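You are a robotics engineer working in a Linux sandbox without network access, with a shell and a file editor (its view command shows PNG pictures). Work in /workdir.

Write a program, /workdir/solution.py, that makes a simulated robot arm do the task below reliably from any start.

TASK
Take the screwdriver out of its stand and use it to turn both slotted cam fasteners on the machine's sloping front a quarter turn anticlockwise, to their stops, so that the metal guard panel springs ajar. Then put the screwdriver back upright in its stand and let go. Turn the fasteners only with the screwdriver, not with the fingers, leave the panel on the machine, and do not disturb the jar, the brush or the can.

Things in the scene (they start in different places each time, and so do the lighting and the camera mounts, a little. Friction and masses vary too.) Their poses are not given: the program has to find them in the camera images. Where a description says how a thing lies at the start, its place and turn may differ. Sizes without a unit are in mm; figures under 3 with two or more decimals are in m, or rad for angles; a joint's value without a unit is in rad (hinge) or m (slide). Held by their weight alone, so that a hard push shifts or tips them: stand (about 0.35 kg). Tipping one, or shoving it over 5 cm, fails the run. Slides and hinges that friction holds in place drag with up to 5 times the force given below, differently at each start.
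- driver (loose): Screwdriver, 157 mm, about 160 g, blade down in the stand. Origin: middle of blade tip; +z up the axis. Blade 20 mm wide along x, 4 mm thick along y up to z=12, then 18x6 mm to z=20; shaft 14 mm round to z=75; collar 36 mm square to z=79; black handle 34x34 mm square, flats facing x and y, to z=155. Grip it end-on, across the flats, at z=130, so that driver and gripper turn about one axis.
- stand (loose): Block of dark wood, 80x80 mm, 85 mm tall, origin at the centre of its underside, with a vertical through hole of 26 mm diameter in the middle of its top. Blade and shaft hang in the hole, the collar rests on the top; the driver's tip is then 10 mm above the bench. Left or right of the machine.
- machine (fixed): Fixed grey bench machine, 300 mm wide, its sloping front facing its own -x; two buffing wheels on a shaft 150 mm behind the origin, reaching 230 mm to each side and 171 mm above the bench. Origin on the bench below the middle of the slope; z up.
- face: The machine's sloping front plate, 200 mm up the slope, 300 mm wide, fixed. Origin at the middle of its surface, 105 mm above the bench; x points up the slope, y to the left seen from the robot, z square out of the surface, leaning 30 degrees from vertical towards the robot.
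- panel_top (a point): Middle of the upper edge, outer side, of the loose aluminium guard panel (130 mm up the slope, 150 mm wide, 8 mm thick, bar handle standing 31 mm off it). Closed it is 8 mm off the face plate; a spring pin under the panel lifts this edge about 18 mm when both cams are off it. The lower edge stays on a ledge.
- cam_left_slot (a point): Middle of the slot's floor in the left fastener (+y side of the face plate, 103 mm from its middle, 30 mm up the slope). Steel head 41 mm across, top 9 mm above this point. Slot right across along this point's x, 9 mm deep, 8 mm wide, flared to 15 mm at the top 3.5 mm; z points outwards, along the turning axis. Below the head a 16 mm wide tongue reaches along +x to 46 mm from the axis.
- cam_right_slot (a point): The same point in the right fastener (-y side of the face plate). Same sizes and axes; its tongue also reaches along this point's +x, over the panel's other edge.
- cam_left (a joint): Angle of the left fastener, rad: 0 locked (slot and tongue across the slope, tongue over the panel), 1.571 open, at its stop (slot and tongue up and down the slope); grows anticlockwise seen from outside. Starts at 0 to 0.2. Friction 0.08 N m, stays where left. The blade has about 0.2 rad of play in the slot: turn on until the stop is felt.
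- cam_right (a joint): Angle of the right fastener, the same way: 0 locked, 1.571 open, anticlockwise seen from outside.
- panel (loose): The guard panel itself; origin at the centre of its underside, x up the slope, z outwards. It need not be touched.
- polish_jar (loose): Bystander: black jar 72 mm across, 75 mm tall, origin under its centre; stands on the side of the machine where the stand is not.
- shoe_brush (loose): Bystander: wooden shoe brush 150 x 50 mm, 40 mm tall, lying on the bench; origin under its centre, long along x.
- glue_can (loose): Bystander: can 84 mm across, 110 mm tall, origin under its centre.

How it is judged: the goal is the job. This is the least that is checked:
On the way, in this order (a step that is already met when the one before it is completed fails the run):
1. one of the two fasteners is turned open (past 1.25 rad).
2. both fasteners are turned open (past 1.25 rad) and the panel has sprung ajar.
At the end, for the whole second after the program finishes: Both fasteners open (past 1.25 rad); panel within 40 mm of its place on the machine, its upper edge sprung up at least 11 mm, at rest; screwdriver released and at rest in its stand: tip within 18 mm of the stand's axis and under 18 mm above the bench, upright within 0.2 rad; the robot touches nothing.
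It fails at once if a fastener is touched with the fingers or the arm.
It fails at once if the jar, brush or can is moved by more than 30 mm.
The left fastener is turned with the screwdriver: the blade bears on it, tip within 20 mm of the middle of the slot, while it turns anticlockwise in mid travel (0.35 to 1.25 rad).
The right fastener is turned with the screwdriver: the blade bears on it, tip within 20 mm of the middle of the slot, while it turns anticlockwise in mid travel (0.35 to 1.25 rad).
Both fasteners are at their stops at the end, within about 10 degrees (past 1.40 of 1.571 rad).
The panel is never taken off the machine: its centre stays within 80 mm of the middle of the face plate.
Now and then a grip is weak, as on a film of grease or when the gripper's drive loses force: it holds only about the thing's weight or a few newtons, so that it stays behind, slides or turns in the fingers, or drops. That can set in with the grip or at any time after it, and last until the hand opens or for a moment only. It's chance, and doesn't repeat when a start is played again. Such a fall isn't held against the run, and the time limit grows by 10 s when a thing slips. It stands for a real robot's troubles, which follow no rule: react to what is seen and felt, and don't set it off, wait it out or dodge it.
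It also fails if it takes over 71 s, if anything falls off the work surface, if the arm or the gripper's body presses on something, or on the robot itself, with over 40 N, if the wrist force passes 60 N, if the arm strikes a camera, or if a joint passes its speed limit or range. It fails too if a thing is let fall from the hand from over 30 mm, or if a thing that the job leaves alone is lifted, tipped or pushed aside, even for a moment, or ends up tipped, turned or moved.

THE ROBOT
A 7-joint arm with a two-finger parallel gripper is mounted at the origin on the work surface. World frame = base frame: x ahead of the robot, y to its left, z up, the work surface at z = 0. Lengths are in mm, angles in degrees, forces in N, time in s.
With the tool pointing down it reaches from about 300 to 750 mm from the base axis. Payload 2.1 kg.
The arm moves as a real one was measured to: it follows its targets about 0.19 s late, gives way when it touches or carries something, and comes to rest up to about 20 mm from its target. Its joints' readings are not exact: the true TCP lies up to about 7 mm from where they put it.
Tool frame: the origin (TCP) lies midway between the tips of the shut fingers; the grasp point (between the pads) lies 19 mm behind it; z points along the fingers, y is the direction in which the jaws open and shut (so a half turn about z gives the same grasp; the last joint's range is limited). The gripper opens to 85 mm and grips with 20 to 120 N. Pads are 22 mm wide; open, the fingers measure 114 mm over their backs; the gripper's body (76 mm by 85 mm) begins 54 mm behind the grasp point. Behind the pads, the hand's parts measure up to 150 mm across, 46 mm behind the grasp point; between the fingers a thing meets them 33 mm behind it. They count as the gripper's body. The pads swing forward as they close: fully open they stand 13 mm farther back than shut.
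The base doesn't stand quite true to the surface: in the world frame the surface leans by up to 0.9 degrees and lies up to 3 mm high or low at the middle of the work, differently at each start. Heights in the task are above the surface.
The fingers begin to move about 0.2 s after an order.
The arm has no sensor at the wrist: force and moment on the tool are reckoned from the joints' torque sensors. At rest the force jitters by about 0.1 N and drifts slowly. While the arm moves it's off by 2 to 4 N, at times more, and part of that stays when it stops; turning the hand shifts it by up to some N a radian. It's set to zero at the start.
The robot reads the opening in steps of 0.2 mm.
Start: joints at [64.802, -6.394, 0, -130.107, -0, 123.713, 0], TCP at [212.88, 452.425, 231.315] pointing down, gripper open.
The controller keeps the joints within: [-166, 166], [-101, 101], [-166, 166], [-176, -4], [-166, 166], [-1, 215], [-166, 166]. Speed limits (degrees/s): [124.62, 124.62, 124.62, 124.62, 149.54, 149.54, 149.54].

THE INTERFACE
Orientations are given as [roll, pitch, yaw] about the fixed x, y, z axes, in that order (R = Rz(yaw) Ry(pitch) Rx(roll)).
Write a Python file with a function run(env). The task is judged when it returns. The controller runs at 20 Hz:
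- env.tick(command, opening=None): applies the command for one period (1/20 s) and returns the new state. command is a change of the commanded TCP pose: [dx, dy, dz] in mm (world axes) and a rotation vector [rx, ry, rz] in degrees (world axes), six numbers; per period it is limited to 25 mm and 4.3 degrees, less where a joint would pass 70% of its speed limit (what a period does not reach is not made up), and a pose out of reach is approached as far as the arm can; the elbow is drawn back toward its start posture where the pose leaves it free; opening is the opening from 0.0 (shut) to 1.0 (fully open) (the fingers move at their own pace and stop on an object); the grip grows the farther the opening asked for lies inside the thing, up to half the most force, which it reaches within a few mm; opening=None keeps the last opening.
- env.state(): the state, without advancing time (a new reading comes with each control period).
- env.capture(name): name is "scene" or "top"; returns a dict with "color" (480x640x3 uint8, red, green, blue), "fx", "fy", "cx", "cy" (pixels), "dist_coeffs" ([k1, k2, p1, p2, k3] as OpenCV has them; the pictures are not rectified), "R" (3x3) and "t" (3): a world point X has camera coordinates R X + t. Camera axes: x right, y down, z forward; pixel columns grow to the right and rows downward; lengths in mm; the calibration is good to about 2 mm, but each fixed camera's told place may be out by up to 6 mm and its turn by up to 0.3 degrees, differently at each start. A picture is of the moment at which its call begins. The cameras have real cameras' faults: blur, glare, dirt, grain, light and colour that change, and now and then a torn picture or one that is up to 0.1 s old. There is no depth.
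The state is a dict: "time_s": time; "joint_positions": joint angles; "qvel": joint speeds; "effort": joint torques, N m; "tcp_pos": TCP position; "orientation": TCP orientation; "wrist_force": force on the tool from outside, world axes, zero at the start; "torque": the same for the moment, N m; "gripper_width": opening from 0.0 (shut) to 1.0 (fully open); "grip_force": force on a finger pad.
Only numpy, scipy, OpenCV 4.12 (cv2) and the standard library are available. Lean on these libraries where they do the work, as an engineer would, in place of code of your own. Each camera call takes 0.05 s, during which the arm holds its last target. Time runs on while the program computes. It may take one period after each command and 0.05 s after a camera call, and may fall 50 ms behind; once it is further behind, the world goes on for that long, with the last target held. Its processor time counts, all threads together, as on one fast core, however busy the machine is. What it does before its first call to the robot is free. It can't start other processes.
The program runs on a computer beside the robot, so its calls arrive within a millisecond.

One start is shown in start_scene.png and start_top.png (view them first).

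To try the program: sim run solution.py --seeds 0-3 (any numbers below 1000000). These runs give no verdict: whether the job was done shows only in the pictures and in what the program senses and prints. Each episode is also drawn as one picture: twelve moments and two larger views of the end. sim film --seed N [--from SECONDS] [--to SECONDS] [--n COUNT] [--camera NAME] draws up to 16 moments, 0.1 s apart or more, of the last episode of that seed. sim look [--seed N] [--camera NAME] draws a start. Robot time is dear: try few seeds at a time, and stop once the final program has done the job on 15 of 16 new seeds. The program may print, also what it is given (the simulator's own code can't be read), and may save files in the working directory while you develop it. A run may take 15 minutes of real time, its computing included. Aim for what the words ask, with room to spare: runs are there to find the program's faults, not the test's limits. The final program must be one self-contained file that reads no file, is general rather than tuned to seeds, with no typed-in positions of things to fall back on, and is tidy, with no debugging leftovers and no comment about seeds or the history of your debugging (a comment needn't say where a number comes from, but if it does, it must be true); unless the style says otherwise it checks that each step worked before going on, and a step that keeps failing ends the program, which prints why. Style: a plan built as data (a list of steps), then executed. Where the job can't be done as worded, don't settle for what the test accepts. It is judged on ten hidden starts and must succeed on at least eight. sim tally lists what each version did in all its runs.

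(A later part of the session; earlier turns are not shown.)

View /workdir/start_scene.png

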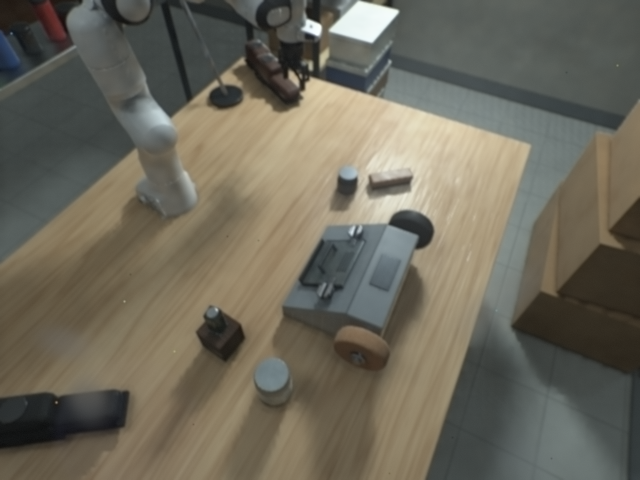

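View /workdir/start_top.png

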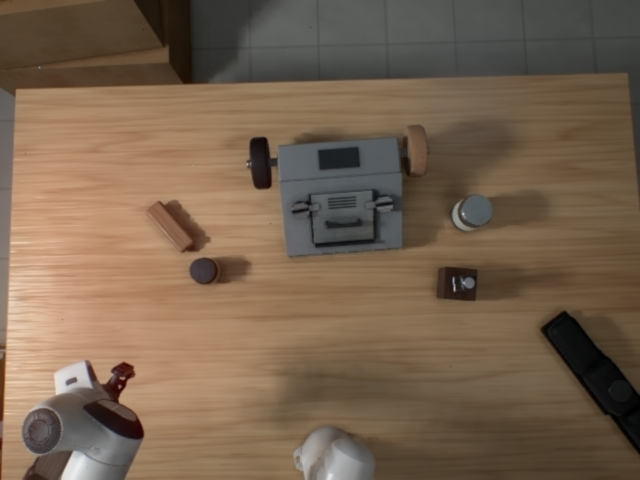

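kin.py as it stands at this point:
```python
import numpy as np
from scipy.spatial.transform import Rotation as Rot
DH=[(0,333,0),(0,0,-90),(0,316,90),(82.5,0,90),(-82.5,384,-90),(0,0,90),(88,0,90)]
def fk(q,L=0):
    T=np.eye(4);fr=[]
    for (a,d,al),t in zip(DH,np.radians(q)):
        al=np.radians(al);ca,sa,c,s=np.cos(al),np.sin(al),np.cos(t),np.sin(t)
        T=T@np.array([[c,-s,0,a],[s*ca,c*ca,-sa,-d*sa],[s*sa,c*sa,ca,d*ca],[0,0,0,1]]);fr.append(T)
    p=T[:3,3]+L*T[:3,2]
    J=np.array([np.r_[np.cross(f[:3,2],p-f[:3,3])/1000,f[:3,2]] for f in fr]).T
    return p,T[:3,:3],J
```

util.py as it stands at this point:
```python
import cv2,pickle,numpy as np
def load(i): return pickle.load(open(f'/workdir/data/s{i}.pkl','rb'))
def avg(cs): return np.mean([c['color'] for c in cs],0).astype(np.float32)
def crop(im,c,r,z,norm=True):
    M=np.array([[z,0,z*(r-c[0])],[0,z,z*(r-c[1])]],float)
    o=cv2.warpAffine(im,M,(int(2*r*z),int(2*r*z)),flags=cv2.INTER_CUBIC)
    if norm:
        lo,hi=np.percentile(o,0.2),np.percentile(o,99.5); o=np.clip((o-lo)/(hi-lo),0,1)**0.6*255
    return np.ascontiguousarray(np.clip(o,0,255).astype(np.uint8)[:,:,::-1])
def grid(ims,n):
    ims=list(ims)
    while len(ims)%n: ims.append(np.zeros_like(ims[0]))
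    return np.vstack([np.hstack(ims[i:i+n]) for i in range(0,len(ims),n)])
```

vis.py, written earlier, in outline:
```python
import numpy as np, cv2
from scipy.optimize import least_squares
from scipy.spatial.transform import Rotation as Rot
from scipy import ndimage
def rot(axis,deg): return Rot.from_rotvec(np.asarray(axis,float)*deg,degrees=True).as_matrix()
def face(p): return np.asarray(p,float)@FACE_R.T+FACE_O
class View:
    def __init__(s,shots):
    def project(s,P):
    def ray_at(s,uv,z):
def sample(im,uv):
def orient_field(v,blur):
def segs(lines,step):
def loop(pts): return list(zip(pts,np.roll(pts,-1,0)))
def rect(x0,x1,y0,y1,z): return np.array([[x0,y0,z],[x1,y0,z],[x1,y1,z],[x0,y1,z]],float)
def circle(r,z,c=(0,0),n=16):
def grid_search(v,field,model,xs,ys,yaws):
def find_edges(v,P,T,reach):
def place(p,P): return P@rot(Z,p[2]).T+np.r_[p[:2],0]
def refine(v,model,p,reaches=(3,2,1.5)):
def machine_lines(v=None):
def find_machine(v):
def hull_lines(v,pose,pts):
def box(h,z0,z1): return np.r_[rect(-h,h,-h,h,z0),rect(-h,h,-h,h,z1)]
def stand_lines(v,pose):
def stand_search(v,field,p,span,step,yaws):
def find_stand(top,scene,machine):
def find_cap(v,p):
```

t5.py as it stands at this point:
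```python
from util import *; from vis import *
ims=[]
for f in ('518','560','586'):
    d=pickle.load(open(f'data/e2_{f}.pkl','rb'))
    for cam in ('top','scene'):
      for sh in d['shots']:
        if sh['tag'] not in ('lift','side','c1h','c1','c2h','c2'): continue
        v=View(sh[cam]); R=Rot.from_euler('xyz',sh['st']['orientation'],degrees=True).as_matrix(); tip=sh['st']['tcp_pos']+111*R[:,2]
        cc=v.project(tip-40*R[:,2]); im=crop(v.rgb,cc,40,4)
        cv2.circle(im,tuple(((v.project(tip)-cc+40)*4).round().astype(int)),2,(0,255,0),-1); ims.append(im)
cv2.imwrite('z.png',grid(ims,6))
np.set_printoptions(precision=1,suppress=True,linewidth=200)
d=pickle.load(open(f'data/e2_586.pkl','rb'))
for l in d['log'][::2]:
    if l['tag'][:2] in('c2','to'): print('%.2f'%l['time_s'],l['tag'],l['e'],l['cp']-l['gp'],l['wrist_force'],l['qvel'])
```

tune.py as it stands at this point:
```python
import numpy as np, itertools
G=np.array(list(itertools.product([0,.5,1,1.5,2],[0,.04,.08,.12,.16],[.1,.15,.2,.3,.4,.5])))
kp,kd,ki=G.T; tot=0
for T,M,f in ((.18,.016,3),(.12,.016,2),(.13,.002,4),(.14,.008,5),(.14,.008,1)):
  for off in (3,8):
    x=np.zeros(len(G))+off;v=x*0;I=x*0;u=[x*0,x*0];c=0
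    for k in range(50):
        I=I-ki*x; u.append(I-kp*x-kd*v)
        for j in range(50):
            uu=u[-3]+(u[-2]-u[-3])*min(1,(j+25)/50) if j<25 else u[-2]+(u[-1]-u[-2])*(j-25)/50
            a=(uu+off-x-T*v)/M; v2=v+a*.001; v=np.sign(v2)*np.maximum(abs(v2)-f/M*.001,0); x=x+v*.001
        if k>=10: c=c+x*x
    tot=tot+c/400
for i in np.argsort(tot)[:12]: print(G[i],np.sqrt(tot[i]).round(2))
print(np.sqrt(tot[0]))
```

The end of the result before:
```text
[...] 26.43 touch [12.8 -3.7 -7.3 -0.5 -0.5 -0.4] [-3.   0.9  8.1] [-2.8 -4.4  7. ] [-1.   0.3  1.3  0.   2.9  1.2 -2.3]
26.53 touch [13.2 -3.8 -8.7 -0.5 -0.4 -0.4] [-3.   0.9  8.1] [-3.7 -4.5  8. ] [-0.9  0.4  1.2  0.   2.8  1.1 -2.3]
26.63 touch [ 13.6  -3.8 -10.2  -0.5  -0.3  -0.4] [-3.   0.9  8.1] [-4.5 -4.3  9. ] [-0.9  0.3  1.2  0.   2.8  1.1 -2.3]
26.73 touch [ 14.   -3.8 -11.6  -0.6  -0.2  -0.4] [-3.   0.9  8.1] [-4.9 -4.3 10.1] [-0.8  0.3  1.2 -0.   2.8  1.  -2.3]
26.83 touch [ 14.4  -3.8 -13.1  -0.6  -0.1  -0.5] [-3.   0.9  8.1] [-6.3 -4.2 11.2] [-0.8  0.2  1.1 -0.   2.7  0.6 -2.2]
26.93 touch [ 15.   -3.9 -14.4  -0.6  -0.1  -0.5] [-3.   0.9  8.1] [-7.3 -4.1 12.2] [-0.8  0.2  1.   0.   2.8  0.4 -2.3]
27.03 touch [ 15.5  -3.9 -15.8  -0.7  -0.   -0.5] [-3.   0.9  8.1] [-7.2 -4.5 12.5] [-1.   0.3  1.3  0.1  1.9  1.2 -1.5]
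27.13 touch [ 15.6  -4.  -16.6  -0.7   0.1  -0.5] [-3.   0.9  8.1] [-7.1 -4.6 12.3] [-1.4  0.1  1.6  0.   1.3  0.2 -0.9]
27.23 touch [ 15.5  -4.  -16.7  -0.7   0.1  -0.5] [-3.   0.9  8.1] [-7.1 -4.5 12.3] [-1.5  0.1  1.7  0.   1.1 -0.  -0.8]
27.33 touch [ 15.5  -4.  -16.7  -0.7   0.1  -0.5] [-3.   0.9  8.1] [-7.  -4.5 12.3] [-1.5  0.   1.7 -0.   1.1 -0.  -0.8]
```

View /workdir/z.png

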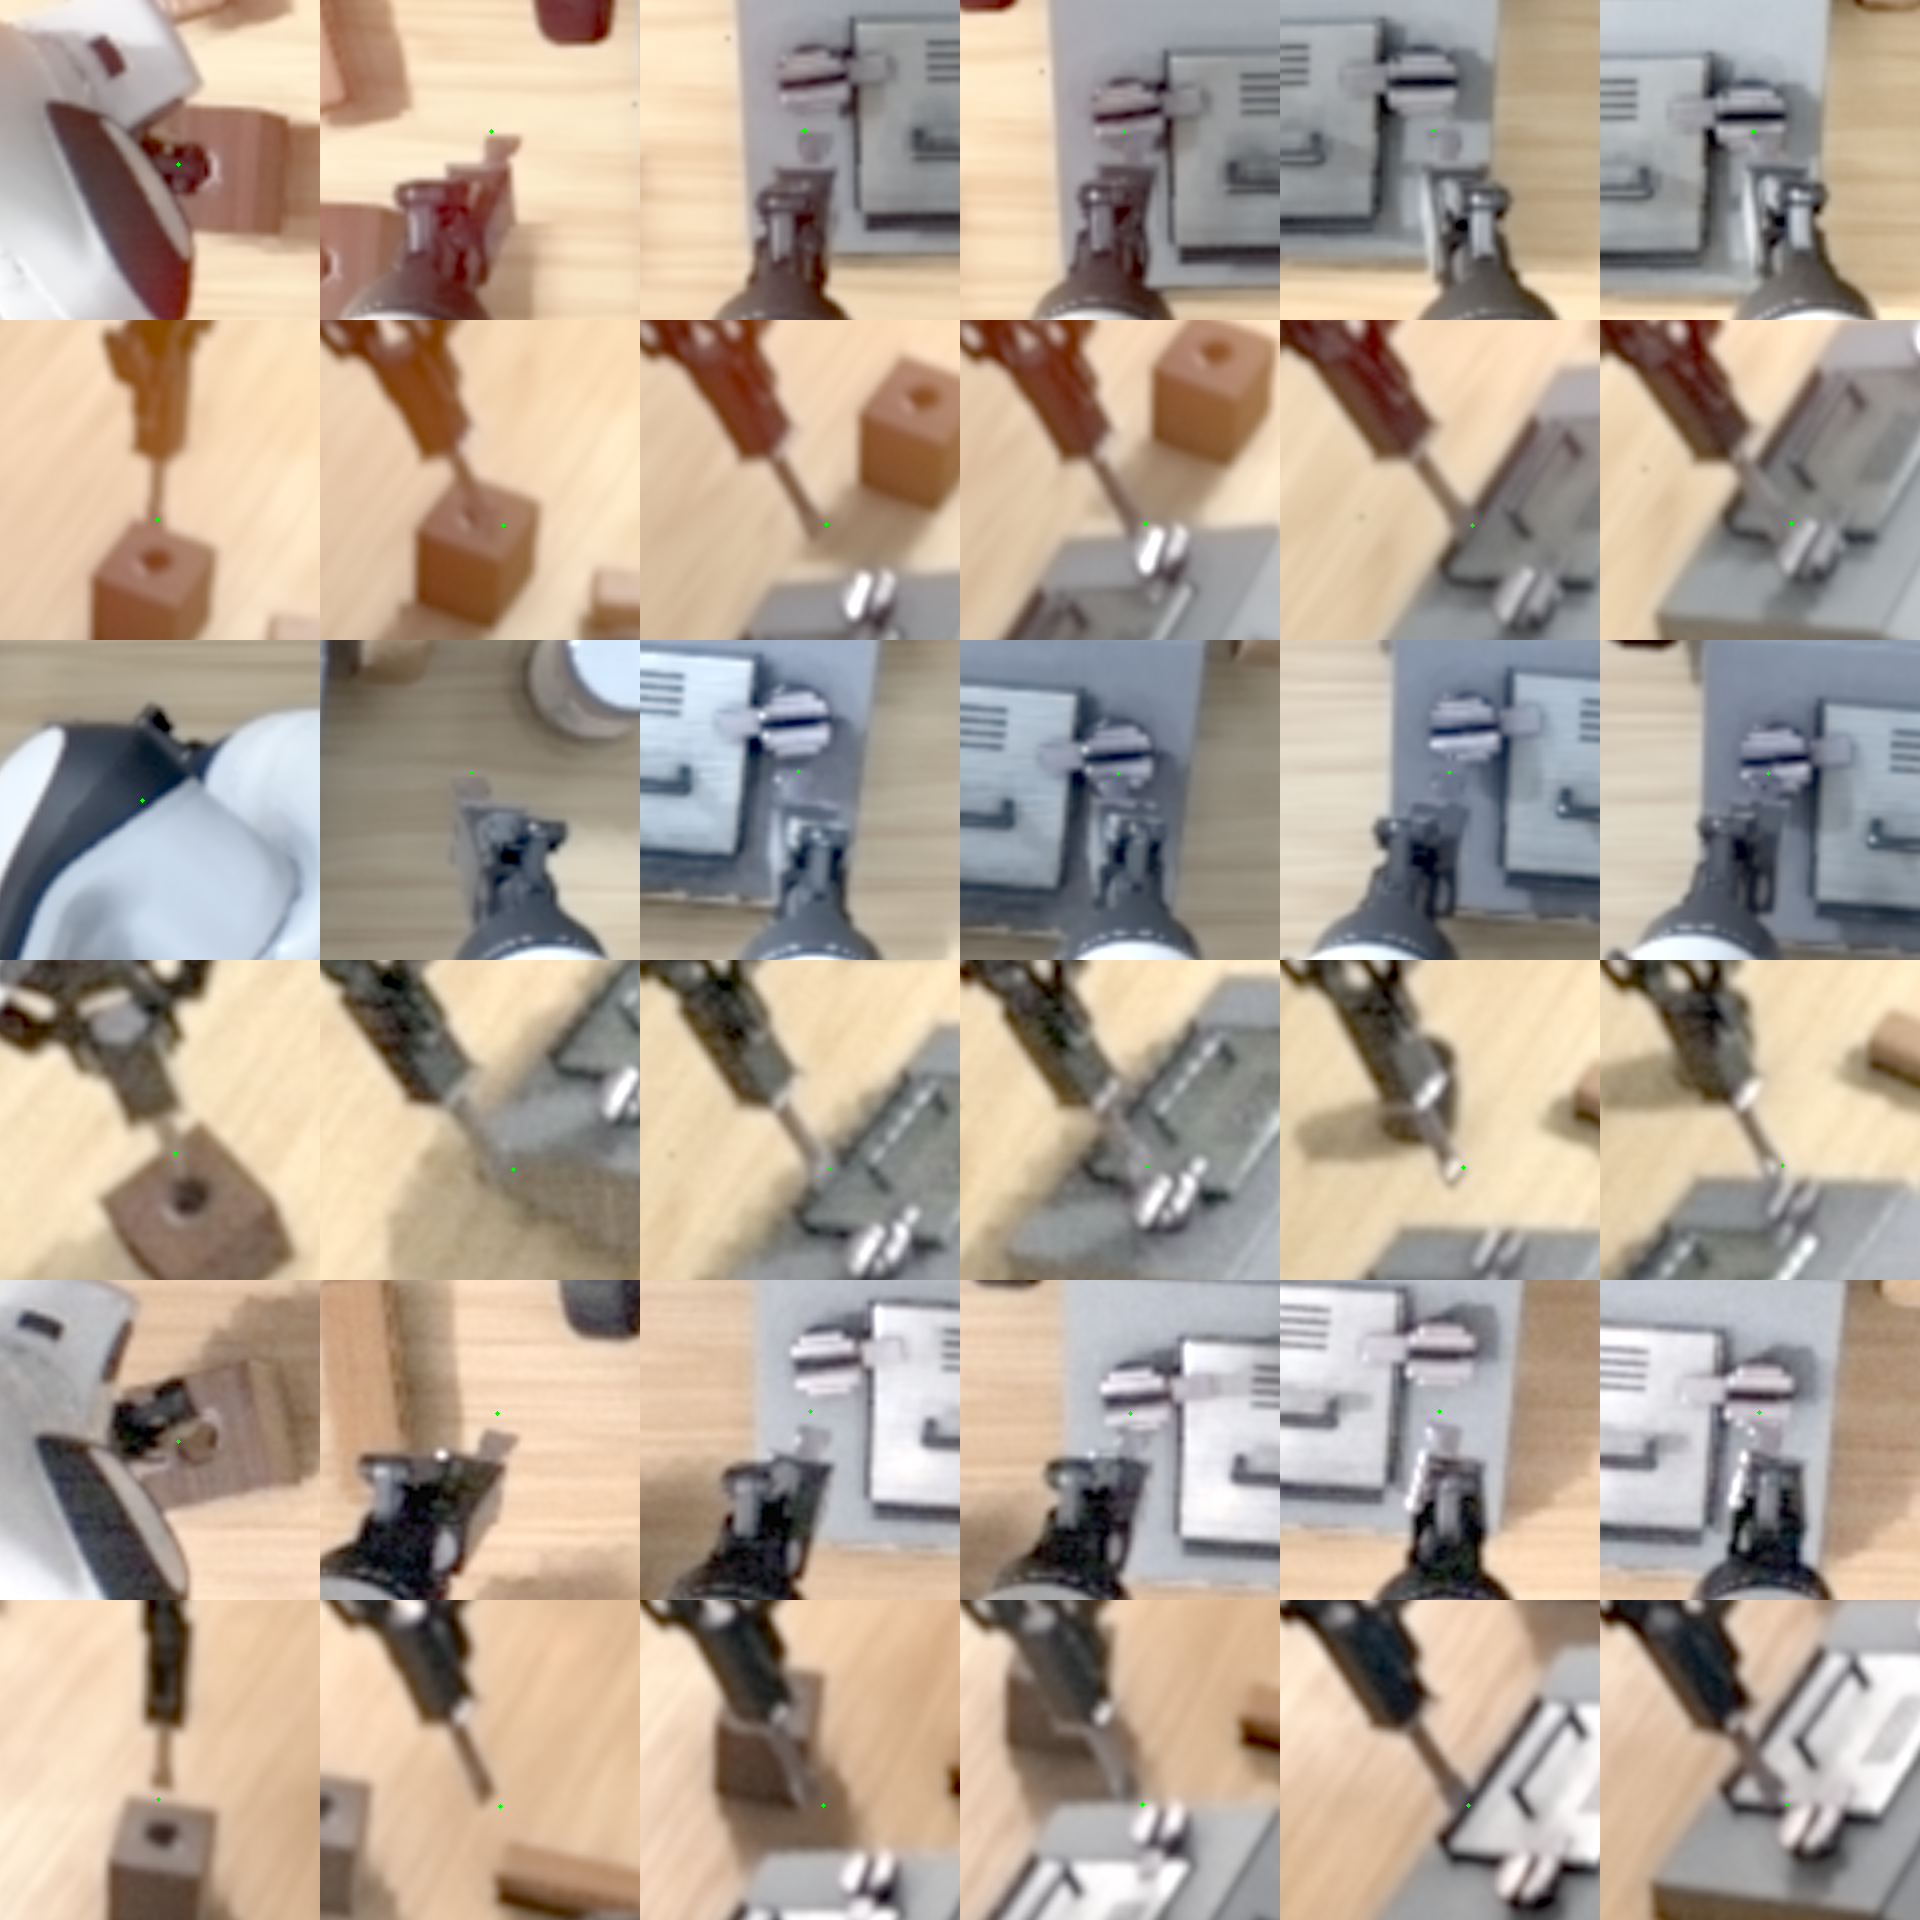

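```bash
cd /workdir; cat > id2.py <<'E'
from kin import *; import pickle
np.set_printoptions(precision=3,suppress=True,linewidth=200)
# joint-space regression of tracking error on delayed commands
D=[pickle.load(open(f'data/e2_{f}.pkl','rb'))['log'] for f in (518,560,576,586)]
for dl in (0,.5,1,1.5,2,2.5):
  A=[];B=[]
  for L in D:
    t=np.array([l['time_s'] for l in L]);qv=np.array([l['qvel'] for l in L]);qa=np.gradient(qv,0.05,axis=0)
    for i in range(4,len(L)-1):
        l=L[i]
        if t[i+1]-t[i-3]>0.21 or l['tag'] in('touch','close') or (abs(qv[i])>0.3).sum()<6: continue
        J=fk(l['joint_positions'],280.4)[2]
        E=lambda k:np.r_[(L[k]['cp']-l['tcp_pos'])/1000,Rot.from_matrix(L[k]['cR']@l['R'].T).as_rotvec()]
        k=int(dl);e=E(i-k)*(1-dl+k)+E(i-k-1)*(dl-k); W=np.array([1000]*3+[300]*3)
        A.append(np.hstack([J*np.radians(x) for x in (np.tanh(qv[i]/.3),qv[i],qa[i],np.ones(7))]+[np.eye(6)[:,2:3]/1000*(l['grip_force']>20)])*W[:,None]);B.append(e*W)
  A=np.vstack(A);B=np.hstack(B);x=np.linalg.lstsq(A,B)[0];print(dl,(A@x-B).std(),x[-1]);print(x[:28].reshape(4,7))
E
python3 id2.py
sed -i 's/^for T,M,f in .*/for T,M,f in ((.16,.016,3),(.11,.014,2),(.11,.002,4),(.12,.008,5),(.12,.008,1),(.10,.011,.5)):/; s/u=\[x\*0,x\*0\]/u=[x*0,x*0,x*0];xp=x/; s/u.append(I-kp\*x-kd\*v)/u.append(I-kp*x-kd*(x-xp)*20);xp=x/; s/\[0,.5,1,1.5,2\]/[0,.25,.5,.75,1,1.5]/; s/\[.1,.15,.2,.3,.4,.5\]/[.1,.125,.15,.175,.2,.25,.3]/' tune.py; python3 tune.py
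```

```bash
cd /workdir; cat > t6.py <<'E'
from util import *; from vis import *
ims=[]
for f in ('518','560','586','576'):
    d=pickle.load(open(f'data/e2_{f}.pkl','rb'))
    for cam,tags in (('scene',('above','grasp','closed')),('top',('c20','touch')),('scene',('c20',))):
      for sh in d['shots']:
        if sh['tag'] not in tags: continue
        v=View(sh[cam]); R=Rot.from_euler('xyz',sh['st']['orientation'],degrees=True).as_matrix(); tip=sh['st']['tcp_pos']
        cc=v.project(tip); im=crop(v.rgb,cc,53.4,3)
        cv2.circle(im,tuple(((v.project(tip)-cc+53.4)*3).round().astype(int)),2,(0,255,0),-1); ims.append(im)
cv2.imwrite('z.png',grid(ims,6))
E
python3 t6.py
```

View /workdir/z.png

```text
0 3.499517950248819 4.866170058400835
[[ 0.084  0.079 -0.004 -0.012  0.677  0.516  0.999]
 [ 0.178  0.221  0.166  0.223  0.145  0.195  0.171]
 [ 0.01   0.021  0.013  0.017  0.005  0.01   0.011]
 [ 0.253 -0.69  -0.208 -0.672  0.108  0.466  0.299]]
0.5 3.24444536066299 4.827711787838965
[[ 0.103  0.046  0.015  0.014  0.687  0.529  1.008]
 [ 0.153  0.203  0.142  0.201  0.124  0.175  0.147]
 [ 0.008  0.018  0.01   0.014  0.003  0.008  0.008]
 [ 0.273 -0.675 -0.226 -0.637  0.112  0.442  0.289]]
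1 3.0834945024591645 4.789253517277108
[[ 0.122  0.012  0.033  0.04   0.697  0.542  1.017]
 [ 0.128  0.185  0.117  0.18   0.103  0.155  0.124]
 [ 0.005  0.015  0.008  0.011  0.001  0.006  0.004]
 [ 0.293 -0.66  -0.243 -0.603  0.116  0.418  0.278]]
1.5 2.9625164698294295 4.751919204985732
[[ 0.128 -0.018  0.043  0.043  0.702  0.562  1.023]
 [ 0.104  0.165  0.093  0.157  0.079  0.131  0.099]
 [ 0.003  0.012  0.006  0.008 -0.001  0.003  0.002]
 [ 0.301 -0.652 -0.25  -0.584  0.11   0.408  0.279]]
2 2.903812287063203 4.714584892694365
[[ 0.135 -0.047  0.052  0.047  0.706  0.581  1.029]
 [ 0.079  0.144  0.069  0.135  0.056  0.106  0.075]
 [ 0.001  0.009  0.004  0.005 -0.003  0.    -0.001]
 [ 0.309 -0.645 -0.257 -0.565  0.104  0.398  0.279]]
2.5 2.840144177611311 4.707603044800623
[[ 0.135 -0.069  0.053  0.031  0.694  0.594  1.012]
 [ 0.054  0.122  0.045  0.111  0.032  0.08   0.05 ]
 [ 0.     0.006  0.003  0.003 -0.004 -0.001 -0.002]
 [ 0.296 -0.647 -0.244 -0.558  0.092  0.385  0.283]]
[1.   0.12 0.25] 0.19
[0.75 0.08 0.25] 0.2
[1.   0.12 0.3 ] 0.2
[1.   0.16 0.25] 0.24
[1.   0.08 0.25] 0.24
[0.75 0.12 0.25] 0.25
[1.   0.08 0.3 ] 0.27
[0.5  0.04 0.2 ] 0.27
[1.   0.16 0.3 ] 0.3
[0.5  0.08 0.2 ] 0.3
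[0.75 0.04 0.25] 0.31
[0.75 0.12 0.2 ] 0.32
1.376024395497201
```

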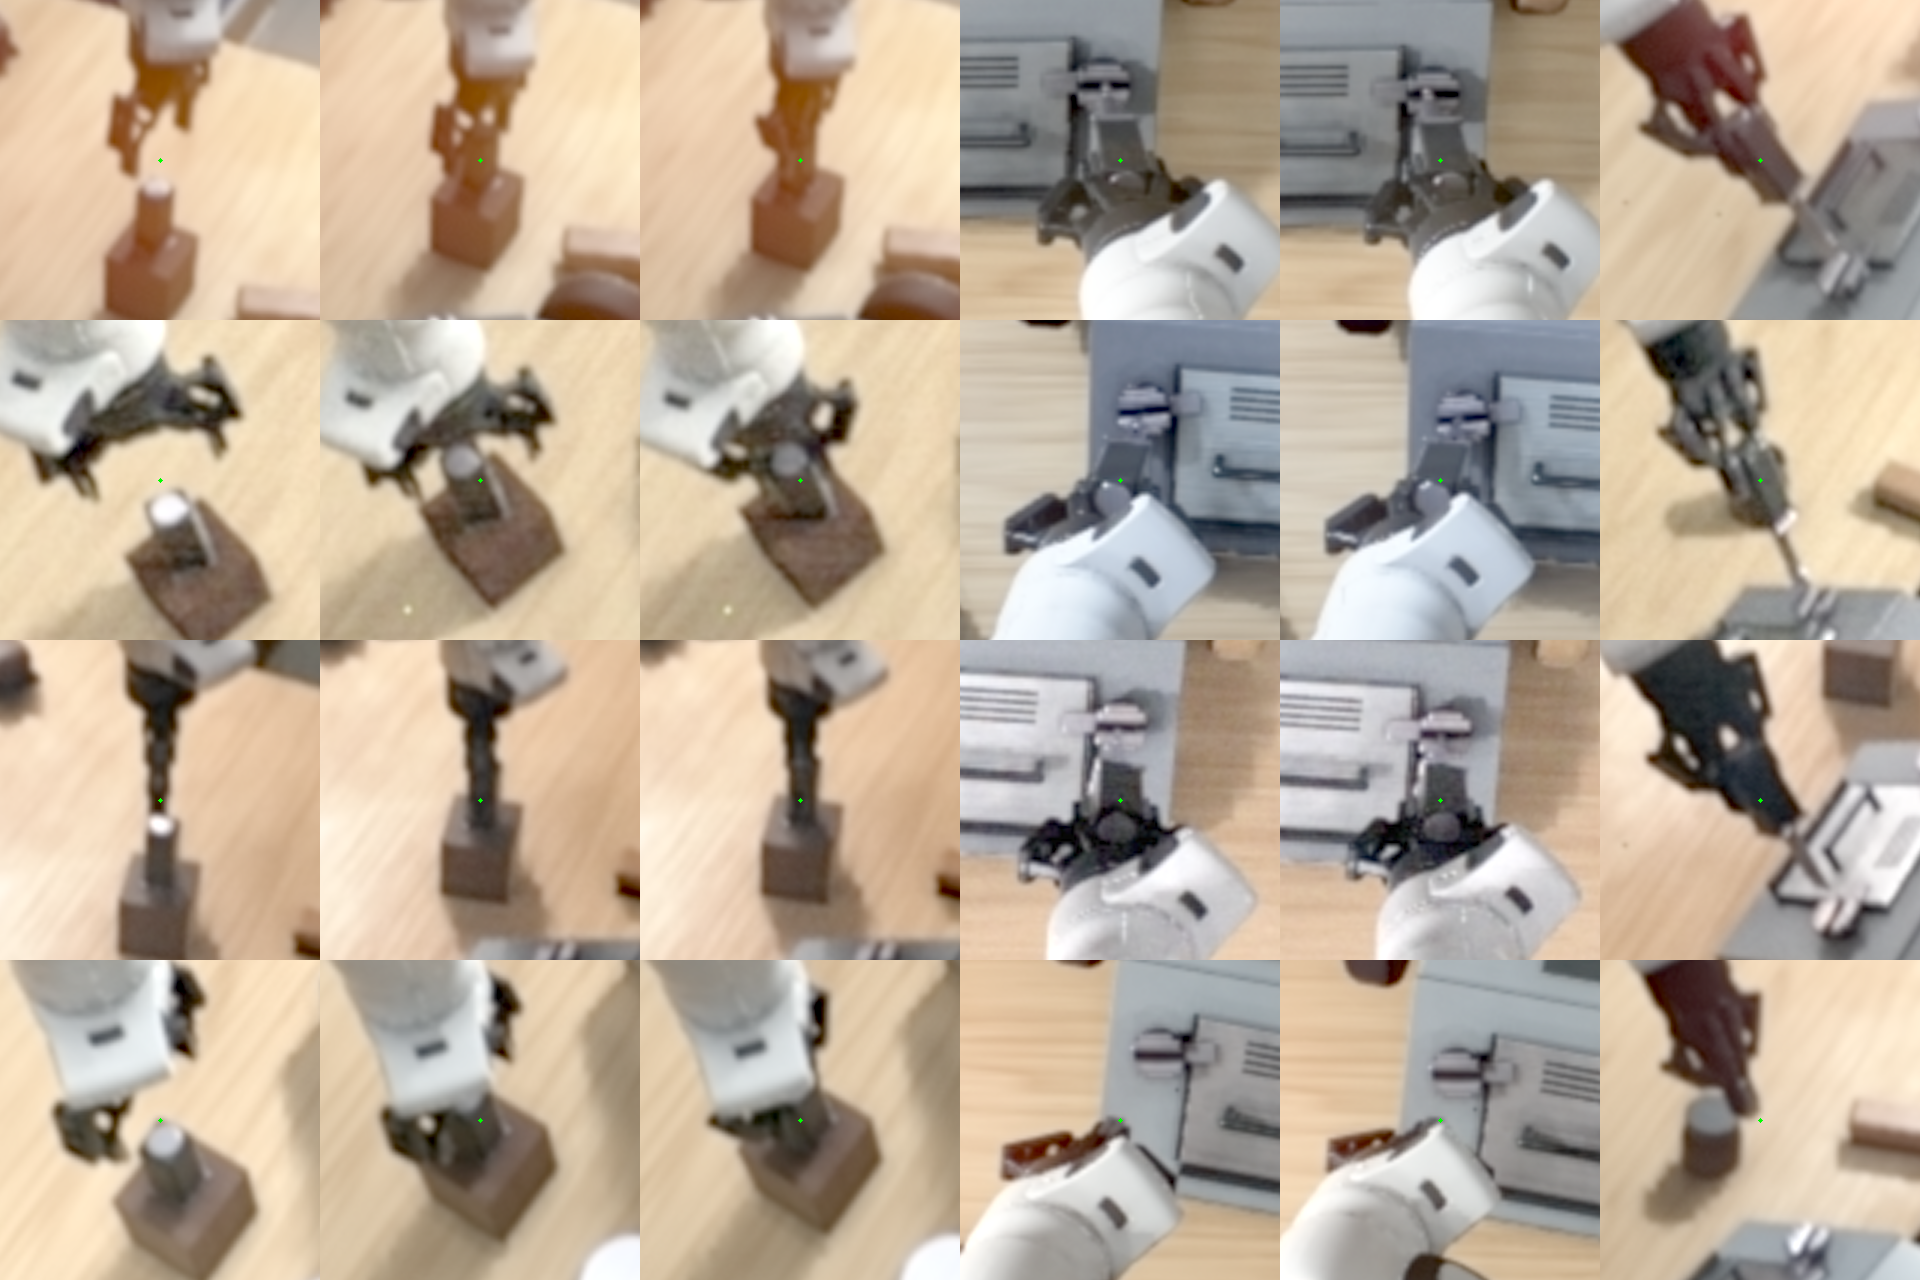

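```bash
cd /workdir; cat > p1_vision.py <<'E'
"""Open two cam fasteners with a screwdriver, then put the screwdriver back.

Things are found by fitting their edges to the pictures. Neither the cameras nor the joint
readings are exact enough to hit a slot, so before each insertion the held driver is sighted
in the same pictures as its target; touch then tells whether it went in.
Lengths are in mm, angles in degrees, forces in N.
"""
from collections import deque, namedtuple

import cv2
import numpy as np
from scipy import ndimage
from scipy.optimize import least_squares
from scipy.spatial.transform import Rotation

cv2.setNumThreads(1)
norm = np.linalg.norm
X, Y, Z = np.eye(3)


class StepFailed(Exception):
    """A step did not work; it may be tried again."""


class GripFailed(StepFailed):
    """The driver is no longer held well enough to work with."""


# ---------------------------------------------------------------- geometry

def rot(vector):
    return Rotation.from_rotvec(vector, degrees=True).as_matrix()


def rotvec(matrix):
    return Rotation.from_matrix(matrix).as_rotvec(degrees=True)


def span(low, high, step):
    return np.arange(low, high + step / 2, step)


def lattice(xs, ys, zs=(0.0,)):
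    return np.stack(np.meshgrid(xs, ys, zs, indexing="ij"), -1).reshape(-1, 3)


def rect(x0, x1, y0, y1, z):
    return np.array([[x0, y0, z], [x1, y0, z], [x1, y1, z], [x0, y1, z]], float)


def box(half_x, half_y, z0, z1):
    return lattice([-half_x, half_x], [-half_y, half_y], [z0, z1]).astype(float)


def circle(radius, z, count=16):
    a = np.arange(count) * 2 * np.pi / count
    return np.c_[radius * np.cos(a), radius * np.sin(a), np.full(count, z)]


def loop(corners):
    return list(zip(corners, np.roll(corners, -1, 0)))


def edge_points(lines, step):
    """Points about `step` apart along line segments, and the lines' directions there."""
    points, directions = [], []
    for a, b in lines:
        count = max(1, int(norm(b - a) / step))
        points.append(a + np.outer((np.arange(count) + 0.5) / count, b - a))
        directions.append(np.tile((b - a) / norm(b - a), (count, 1)))
    return np.vstack(points), np.vstack(directions)


def place(pose, points):
    """Points of a thing that stands on the bench at pose (x, y, yaw), in the world."""
    return points @ rot(Z * pose[2]).T + np.r_[pose[:2], 0]


FACE = rot(-30 * Y)


def on_face(points):
    """Points of the face plate in the machine's frame."""
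    return np.asarray(points, float) @ FACE.T + 105 * Z


# Sizes that the task does not give (housing top, label, slot height) are measured in pictures.
SLOT_FLOOR = 16.0
SLOT_DEPTH = 9.0
SLOTS = {"left": (30, 103), "right": (30, -103)}
HOUSING = (loop(on_face(rect(-100, 100, -148.7, 148.7, 0)))
           + loop(rect(86.6, 179, -148, 148, 155))[:3])
PANEL = loop(on_face(rect(-65.5, 65, -75, 75, 8)))
LABEL = loop(rect(110, 160, -50, 50, 156))
STAND_TOP = 85.0
STAND = box(40, 40, 0, STAND_TOP)
TIP_IN_STAND = 10.0
GRIP_HEIGHT = 134.0     # grasp point above the tip; leaves room behind the handle's end
HANDLE_WIDTH = 34.0
DRIVER = [box(10, 2, 0, 12), box(9, 3, 12, 20), np.r_[circle(7, 20, 12), circle(7, 75, 12)],
          box(17.3, 17.3, 75, 155)]
FINGERS = np.r_[box(13, 27, 112, 155), box(20, 62, 175, 215)]


# ---------------------------------------------------------------- pictures

def sample(image, pixels):
    return cv2.remap(image, pixels.astype(np.float32), None, cv2.INTER_LINEAR,
                     borderMode=cv2.BORDER_REPLICATE)


class View:
    """Several shots from one camera, merged and rid of lens distortion."""

    def __init__(self, shots):
        first = shots[0]
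        lens = np.array([[first["fx"], 0, first["cx"]], [0, first["fy"], first["cy"]], [0, 0, 1]])
        R, t = np.asarray(first["R"]), np.asarray(first["t"])
        self.matrix, self.column, self.eye = lens @ R, lens @ t, -R.T @ t
        stack = np.array([shot["color"] for shot in shots])
        # Leaving out the extremes of each pixel gets rid of a torn shot.
        rgb = (stack.sum(0, np.float32) - stack.max(0) - stack.min(0)) / (len(shots) - 2)
        if np.any(first["dist_coeffs"]):
            rgb = cv2.undistort(rgb, lens, np.asarray(first["dist_coeffs"]))
        self.rgb = rgb
        self.log = cv2.log(rgb + np.float32(0.15 * rgb.mean() + 1))
        smooth = cv2.GaussianBlur(self.log, (0, 0), 0.7)
        gx, gy = (cv2.Sobel(smooth, -1, k, 1 - k, scale=1 / 8) for k in (1, 0))
        xx, xy, yy = (cv2.transform(g, np.ones((1, 3))) for g in (gx * gx, gx * gy, gy * gy))
        # Edge direction as a doubled angle; the length saturates at 1 for clear edges.
        self.edges = cv2.merge([k / (xx + yy + 0.05 ** 2) for k in (xx - yy, 2 * xy)])

    def project(self, points):
        h = points @ self.matrix.T + self.column
        return h[..., :2] / h[..., 2:]

    def normals(self, points, directions):
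        d = self.project(points + directions) - self.project(points)
        return np.c_[-d[:, 1], d[:, 0]] / norm(d, axis=1, keepdims=True)

    def hull(self, points):
        """Indices of the points on the outline of a convex body."""
        return cv2.convexHull(self.project(points).astype(np.float32), returnPoints=False).ravel()

    def match(self, points, directions, shifts, field=None):
        """How well the edge points lie on edges of the picture (0 to 1), for each shift."""
        n = self.normals(points + shifts.mean(0), directions)
        wanted = np.c_[n[:, 0] ** 2 - n[:, 1] ** 2, 2 * n[:, 0] * n[:, 1]].astype(np.float32)
        h = ((shifts @ self.matrix.T + self.column).astype(np.float32)[:, None]
             + (points @ self.matrix.T).astype(np.float32))
        seen = sample(self.edges if field is None else field, h[..., :2] / h[..., 2:])
        return seen.reshape(len(shifts), -1) @ wanted.ravel() / len(points)

    def nearest_edges(self, points, directions, reach):
        """The picture's edge across each point, within `reach` pixels: place, normal, weight."""
        pixels, n = self.project(points), self.normals(points, directions)
        steps = span(-reach - 1, reach + 1, 0.25)
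        along = np.c_[n[:, 1], -n[:, 0]]
        profile = sum(sample(self.rgb, (pixels + k * along)[:, None] + steps[:, None] * n[:, None])
                      for k in (-1, 0, 1)) / 3
        slope = 4 * norm(ndimage.gaussian_filter1d(profile, 2.5, axis=1, order=1), axis=2)
        slope /= profile.mean((1, 2))[:, None] + 5
        peaks = slope * (slope == ndimage.maximum_filter1d(slope, 3, axis=1))
        i = np.argmax((peaks * np.exp(-0.35 * (steps / reach) ** 2))[:, 3:-3], 1) + 3
        rows = np.arange(len(points))
        a, b, c = (slope[rows, i + k] for k in (-1, 0, 1))
        offset = steps[i] + 0.25 * np.clip(0.5 * (a - c) / np.minimum(a - 2 * b + c, -1e-9), -1, 1)
        return pixels + offset[:, None] * n, n, peaks[rows, i] / np.hypot(b, 0.06)


def fit_edges(models, start, reaches, prior=lambda p: []):
    """Refine parameters so that edges fit; a model is (view, parameters -> points, directions)."""
    for reach in reaches:
        found = [view.nearest_edges(*edges(start), reach) for view, edges in models]

        def misfit(p):
            return np.concatenate([w * ((view.project(edges(p)[0]) - pixels) * n).sum(1)
                                   for (view, edges), (pixels, n, w) in zip(models, found)]
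                                  + [prior(p)])

        start = least_squares(misfit, start, loss="soft_l1", f_scale=0.3, max_nfev=6).x
    return start


def search_pose(view, lines_at, around, reach, step, yaws, field=None):
    """Best (score, pose) on a grid of places and yaws, for a thing standing on the bench."""
    shifts = lattice(span(-reach, reach, step), span(-reach, reach, step))
    best = (-1.0, None)
    for yaw in yaws:
        pose = np.r_[around[:2], yaw]
        points, directions = lines_at(pose)
        scores = view.match(place(pose, points), directions @ rot(Z * yaw).T, shifts, field)
        if scores.max() > best[0]:
            best = (scores.max(), pose + shifts[scores.argmax()])
    return best


def refine_pose(view, model, pose, keep_yaw=False):
    points, directions = model
    full = lambda p: np.r_[p, pose[len(p):]]
    edges = lambda p: (place(full(p), points), directions @ rot(Z * full(p)[2]).T)
    return full(fit_edges([(view, edges)], pose[:2] if keep_yaw else pose, (2, 1.5, 1.5)))


# ---------------------------------------------------------------- finding things
# Each camera is out by some mm of its own, so a thing has one pose per camera.

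def find_machine(views):
    top, scene = views["top"], views["scene"]
    sparse = edge_points(HOUSING + PANEL + LABEL, 25)
    _, pose = search_pose(top, lambda _: sparse, (575, 0), 270, 10, span(-40, 40, 5),
                          cv2.GaussianBlur(top.edges, (0, 0), 2.5))
    score, pose = search_pose(top, lambda _: sparse, pose, 12, 2, pose[2] + span(-4, 4, 1))
    if score < 0.3:
        raise StepFailed("the machine is not to be seen")
    pose = refine_pose(top, edge_points(HOUSING + PANEL + LABEL, 8), pose)
    side = edge_points(HOUSING + [PANEL[0], PANEL[3]], 8)
    _, other = search_pose(scene, lambda _: side, pose, 26, 2, [pose[2]])
    return {"top": pose, "scene": refine_pose(scene, side, other, keep_yaw=True)}


def stand_outline(view, pose):
    return edge_points(loop(STAND[view.hull(place(pose, STAND))]), 6)


def match_stand(view, around, reach, step, yaws):
    return search_pose(view, lambda pose: stand_outline(view, pose), around, reach, step, yaws)


def find_stand(views, machine):
    """Try the stand's outline on the darkest patches of the bench."""
    xs, ys = span(200, 800, 5), span(-600, 600, 5)
    grid = lattice(xs, ys, [60.0]).reshape(len(xs), len(ys), 3)
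    red = sum(sample(view.log, view.project(grid))[..., 0] for view in views.values())
    dark = cv2.blur(red, (33, 33)) - cv2.blur(red, (13, 13))
    local = (grid - np.r_[machine[:2], 0]) @ rot(Z * machine[2])
    dark[(abs(local[..., 0] - 50) < 150) & (abs(local[..., 1]) < 165)] = 0
    peaks = (dark == ndimage.maximum_filter(dark, 15)) & (dark > 0)
    candidates = []
    for spot in grid[peaks][np.argsort(-dark[peaks])[:6]]:
        score, pose = match_stand(views["top"], spot, 24, 3, span(-45, 39, 6))
        more, other = match_stand(views["scene"], pose, 21, 3, [pose[2]])
        candidates.append((score + more, pose, other))
    score, pose, other = max(candidates, key=lambda c: c[0], default=(0, None, None))
    if score < 0.85:
        raise StepFailed("the stand is not to be seen")
    pose = refine_pose(views["top"], stand_outline(views["top"], pose), pose)
    other[2] = pose[2]
    other = refine_pose(views["scene"], stand_outline(views["scene"], other), other, keep_yaw=True)
    return {"top": pose, "scene": other}


def find_standing_driver(top, stand, yaws):
    """Pose of the driver in its stand, from the bright end cap and the square handle round it."""
    spots = lattice(span(-14, 14, 1), span(-14, 14, 1)) + np.r_[stand[:2], 0]
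    ring = lambda r: sample(top.log, top.project(spots[:, None] + circle(r, 167, 24))).mean(2)
    contrast = np.sqrt(np.maximum(ring(12) - ring(18), 0)).mean(1)
    if contrast.max() < 0.3:
        return None
    cap = refine_pose(top, edge_points(loop(circle(15, 167)), 5), spots[contrast.argmax()], True)

    def handle(pose):
        eye = (top.eye - np.r_[pose[:2], 0]) @ rot(Z * pose[2])
        collar = [(a, b) for a, b in loop(rect(-18, 18, -18, 18, 88)) if (a + b)[:2] @ eye[:2] > 0]
        return edge_points(loop(rect(-17, 17, -17, 17, 165)) + collar, 3)

    return np.r_[cap[:2], search_pose(top, handle, cap, 1, 1, yaws)[1][2]]


def find_slot(top, machine, side):
    """A fastener's angle, and its slot's middle in the machine's frame, from the dark slot."""
    strip = lambda *ys: lattice(span(-15, 15, 2.5), ys)
    best = (-1.0, None, None)
    for angle in span(-10, 100, 1.5):
        turn = rot(Z * (angle - 90))
        middles = np.r_[SLOTS[side], SLOT_FLOOR] + np.outer(span(-5, 5, 0.25), turn[:, 1])

        def shade(points):
            spots = place(machine, on_face(middles[:, None] + points @ turn.T))
            return sample(top.log, top.project(spots)).mean((1, 2))

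        contrast = (shade(strip(-9, -7, 7, 9)) - shade(strip(-2.5, 0, 2.5)))
        if contrast.max() > best[0]:
            best = (contrast.max(), angle, on_face(middles[contrast.argmax()]))
    if best[0] < 0.1:
        raise StepFailed(f"the {side} slot is not to be seen")
    return best[1:]


def driver_outline(view, tip, R):
    """Edge points, in its own frame, of what shows of the held driver against the background."""
    parts = DRIVER + [FINGERS]
    pixels = lambda points: view.project(tip + points @ R.T).astype(np.float32)
    hulls = [cv2.convexHull(pixels(part)) for part in parts]
    kept = []
    for part, own in zip(DRIVER, hulls):
        points, directions = edge_points(loop(part[view.hull(tip + part @ R.T)]), 3.5)
        free = [all(cv2.pointPolygonTest(hull, pixel.tolist(), True) < -0.2
                    for hull in hulls if hull is not own) for pixel in pixels(points)]
        free = np.array(free) & (points[:, 2] < 112)
        kept.append((points[free], directions[free]))
    return tuple(np.vstack(k) for k in zip(*kept))


Sighting = namedtuple("Sighting", "score tip R")


def sight_driver(views, offsets, tip, R, jaws, shifts, swings):
    """Where the held driver is, given where it should be (tip, R).

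    It may be off by any of `shifts`, which form a lattice in the world, and swung about the
    jaws' axis by any of `swings`. `offsets` takes a point to each camera's own frame.
    """
    def moved(shift, swing):
        turned = rot(jaws * swing) @ R
        return tip + shift + GRIP_HEIGHT * (R - turned)[:, 2], turned

    outlines = {name: driver_outline(view, tip + offsets[name], R) for name, view in views.items()}

    def edges(name, shift, swing):
        at, turned = moved(shift, swing)
        points, directions = outlines[name]
        return at + offsets[name] + points @ turned.T, directions @ turned.T

    def score(shifts, swing):
        return np.mean([view.match(*edges(name, 0, swing), shifts) for name, view in views.items()], 0)

    table = np.array([score(shifts, swing) - 0.003 * abs(swing) for swing in swings])
    i, k = np.unravel_index(table.argmax(), table.shape)
    free = np.ptp(shifts, axis=0) > 0
    shift_of = lambda p: np.where(free, p[:3], shifts[k])
    models = [(view, lambda p, name=name: edges(name, shift_of(p), p[3])) for name, view in views.items()]
    p = fit_edges(models, np.r_[shifts[k], swings[i]], (2, 1.5), lambda p: [0.3 * (p[3] - swings[i])])
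    return Sighting(score(shift_of(p)[None], p[3])[0], *moved(shift_of(p), p[3]))

E
cat > t7.py <<'E'
from util import *; from p1_vision import *; import time
np.set_printoptions(precision=1,suppress=True,linewidth=200)
for i in range(12):
    d=load(i); t=time.time(); V={k:View(d[k]) for k in('top','scene')}; t1=time.time()-t
    m=find_machine(V); s=find_stand(V,m['top']); dr=find_standing_driver(V['top'],s['top'],s['top'][2]+span(-45,44,1.5))
    sl=[find_slot(V['top'],m['top'],k) for k in SLOTS]
    print(i,m['top'],(m['scene']-m['top'])[:2],s['top'],(s['scene']-s['top'])[:2],dr-s['top'],[(float(a),round(float(((c-105*Z)@FACE)[0]),1)) for a,c in sl],'%.2f %.2f'%(t1,time.time()-t))
ims=[]
for f in ('518','560','586','576'):
    d=pickle.load(open(f'data/e2_{f}.pkl','rb'))
    V={k:View(d['shots'][0][k]) for k in('top','scene')}; m=find_machine(V); off={k:np.r_[(m[k]-m['top'])[:2],0] for k in m}
    for sh in d['shots']:
        if sh['tag'] not in ('side','c1h','c1','c2h','c2','c20'): continue
        V={k:View(sh[k]) for k in('top','scene')}; R=Rotation.from_euler('xyz',sh['st']['orientation'],degrees=True).as_matrix()@rot(180*X); tip=sh['st']['tcp_pos']-111*R[:,2]
        g=span(-21,21,3); t=time.time()
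        s=sight_driver(V,off,tip,R,R[:,1],lattice(g,g,g),span(-12,12,4)); t=time.time()-t
        s2=sight_driver(V,off,tip,R@rot(90*Z),R[:,1],lattice(g,g,g),span(-12,12,4))
        print(f,sh['tag'],'%.2f %.2f'%(s.score,s2.score),(s.tip-tip)@R,rotvec(R.T@s.R),'%.2f'%t)
        if f!='576':
          for k,v in V.items():
            cc=v.project(tip+40*R[:,2]); im=crop(v.rgb,cc,32,5)
            for P in driver_outline(v,s.tip+off[k],s.R)[0]: cv2.circle(im,tuple(((v.project(s.tip+off[k]+s.R@P)-cc+32)*5).round().astype(int)),1,(0,255,0),-1)
            ims.append(im)
cv2.imwrite('z.png',grid(ims,6))
E
python3 t7.py
```

View /workdir/z.png

```text
0 [595.6 -45.  -11.4] [-9.   0.7] [513.2 347.  -28.6] [-13.4   9.7] [1.  1.1 1.5] [(11.0, 30.2), (11.0, 29.5)] 0.07 0.46
1 [586.5 102.5  10.1] [ 10.  -14.7] [420.1 335.9  -3.9] [  8.  -10.7] [ 2.7 -0.1  0. ] [(2.0, 32.7), (0.5, 33.2)] 0.04 0.40
2 [587.6 -32.7  -9.7] [-6.9  2.6] [ 435.2 -265.7  -15.6] [-5.8  1.8] [ -1.2  -1.1 -13.5] [(8.0, 29.0), (2.0, 30.0)] 0.04 0.39
3 [518.4 -15.    1.9] [4.4 0.5] [458.8 343.4  -2.5] [ 0.4 -0.2] [-1.1  1.4 -4.5] [(8.0, 29.3), (0.5, 29.3)] 0.03 0.42
4 [576.5  56.5  -9.7] [-4.6 -2.2] [ 479.3 -313.3   -2.9] [-7.2 -4. ] [1.3 1.  6. ] [(9.5, 30.7), (3.5, 30.2)] 0.03 0.51
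5 [560.2   8.6  -5.4] [-2.7 -7. ] [ 379.1 -329.6  -17.4] [ 2.9 -9.3] [  0.8  -0.7 -22.5] [(9.5, 30.7), (9.5, 30.2)] 0.04 0.47
6 [586.2  40.4  -2.9] [2.9 2.3] [448.4 327.2  12.7] [-1.8  7.6] [-0.7 -0.1  3. ] [(11.0, 29.3), (3.5, 30.0)] 0.03 0.38
7 [610.    2.1  -6.5] [-3.8  3.6] [ 399.  -280.3  -15.9] [-6.4  2.9] [-1.8 -0.5 21. ] [(11.0, 30.2), (8.0, 31.0)] 0.03 0.40
8 [563.6  70.3   6.6] [10.4 -2.9] [359.2 350.5  -2.3] [ 8.1 -3.2] [ 0.2  2.  16.5] [(3.5, 29.8), (6.5, 29.5)] 0.03 0.39
9 [573.1 -70.7   6.5] [-8.9  1. ] [464.6 293.8 -34.4] [-13.3   4.8] [ 1.4  1.8 19.5] [(6.5, 30.5), (11.0, 28.8)] 0.03 0.40
10 [578.7 -68.6  -8.3] [6.2 3.4] [412.1 318.7  -5.8] [ 2.2 11.9] [0.9 1.9 9. ] [(9.5, 29.8), (5.0, 30.7)] 0.04 0.43
11 [540.6 -42.  -10.5] [ 5.6 -5.9] [401.2 349.4   2.5] [ 5.8 -6.8] [ 1.7  3.1 -6. ] [(8.0, 30.5), (9.5, 30.2)] 0.03 0.39
/workdir/p1_vision.py:122: RuntimeWarning: invalid value encountered in divide
  rgb = (stack.sum(0, np.float32) - stack.max(0) - stack.min(0)) / (len(shots) - 2)
Traceback (most recent call last):
  File "/workdir/t7.py", line 16, in <module>
    s=sight_driver(V,off,tip,R,R[:,1],lattice(g,g,g),span(-12,12,4)); t=time.time()-t
  File "/workdir/p1_vision.py", line 333, in sight_driver
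    p = fit_edges(models, np.r_[shifts[k], swings[i]], (2, 1.5), lambda p: [0.3 * (p[3] - swings[i])])
  File "/workdir/p1_vision.py", line 181, in fit_edges
    start = least_squares(misfit, start, loss="soft_l1", f_scale=0.3, max_nfev=6).x
            ~~~~~~~~~~~~~^^^^^^^^^^^^^^^^^^^^^^^^^^^^^^^^^^^^^^^^^^^^^^^^^^^^^^^^
ValueError: Residuals are not finite in the initial point.
```

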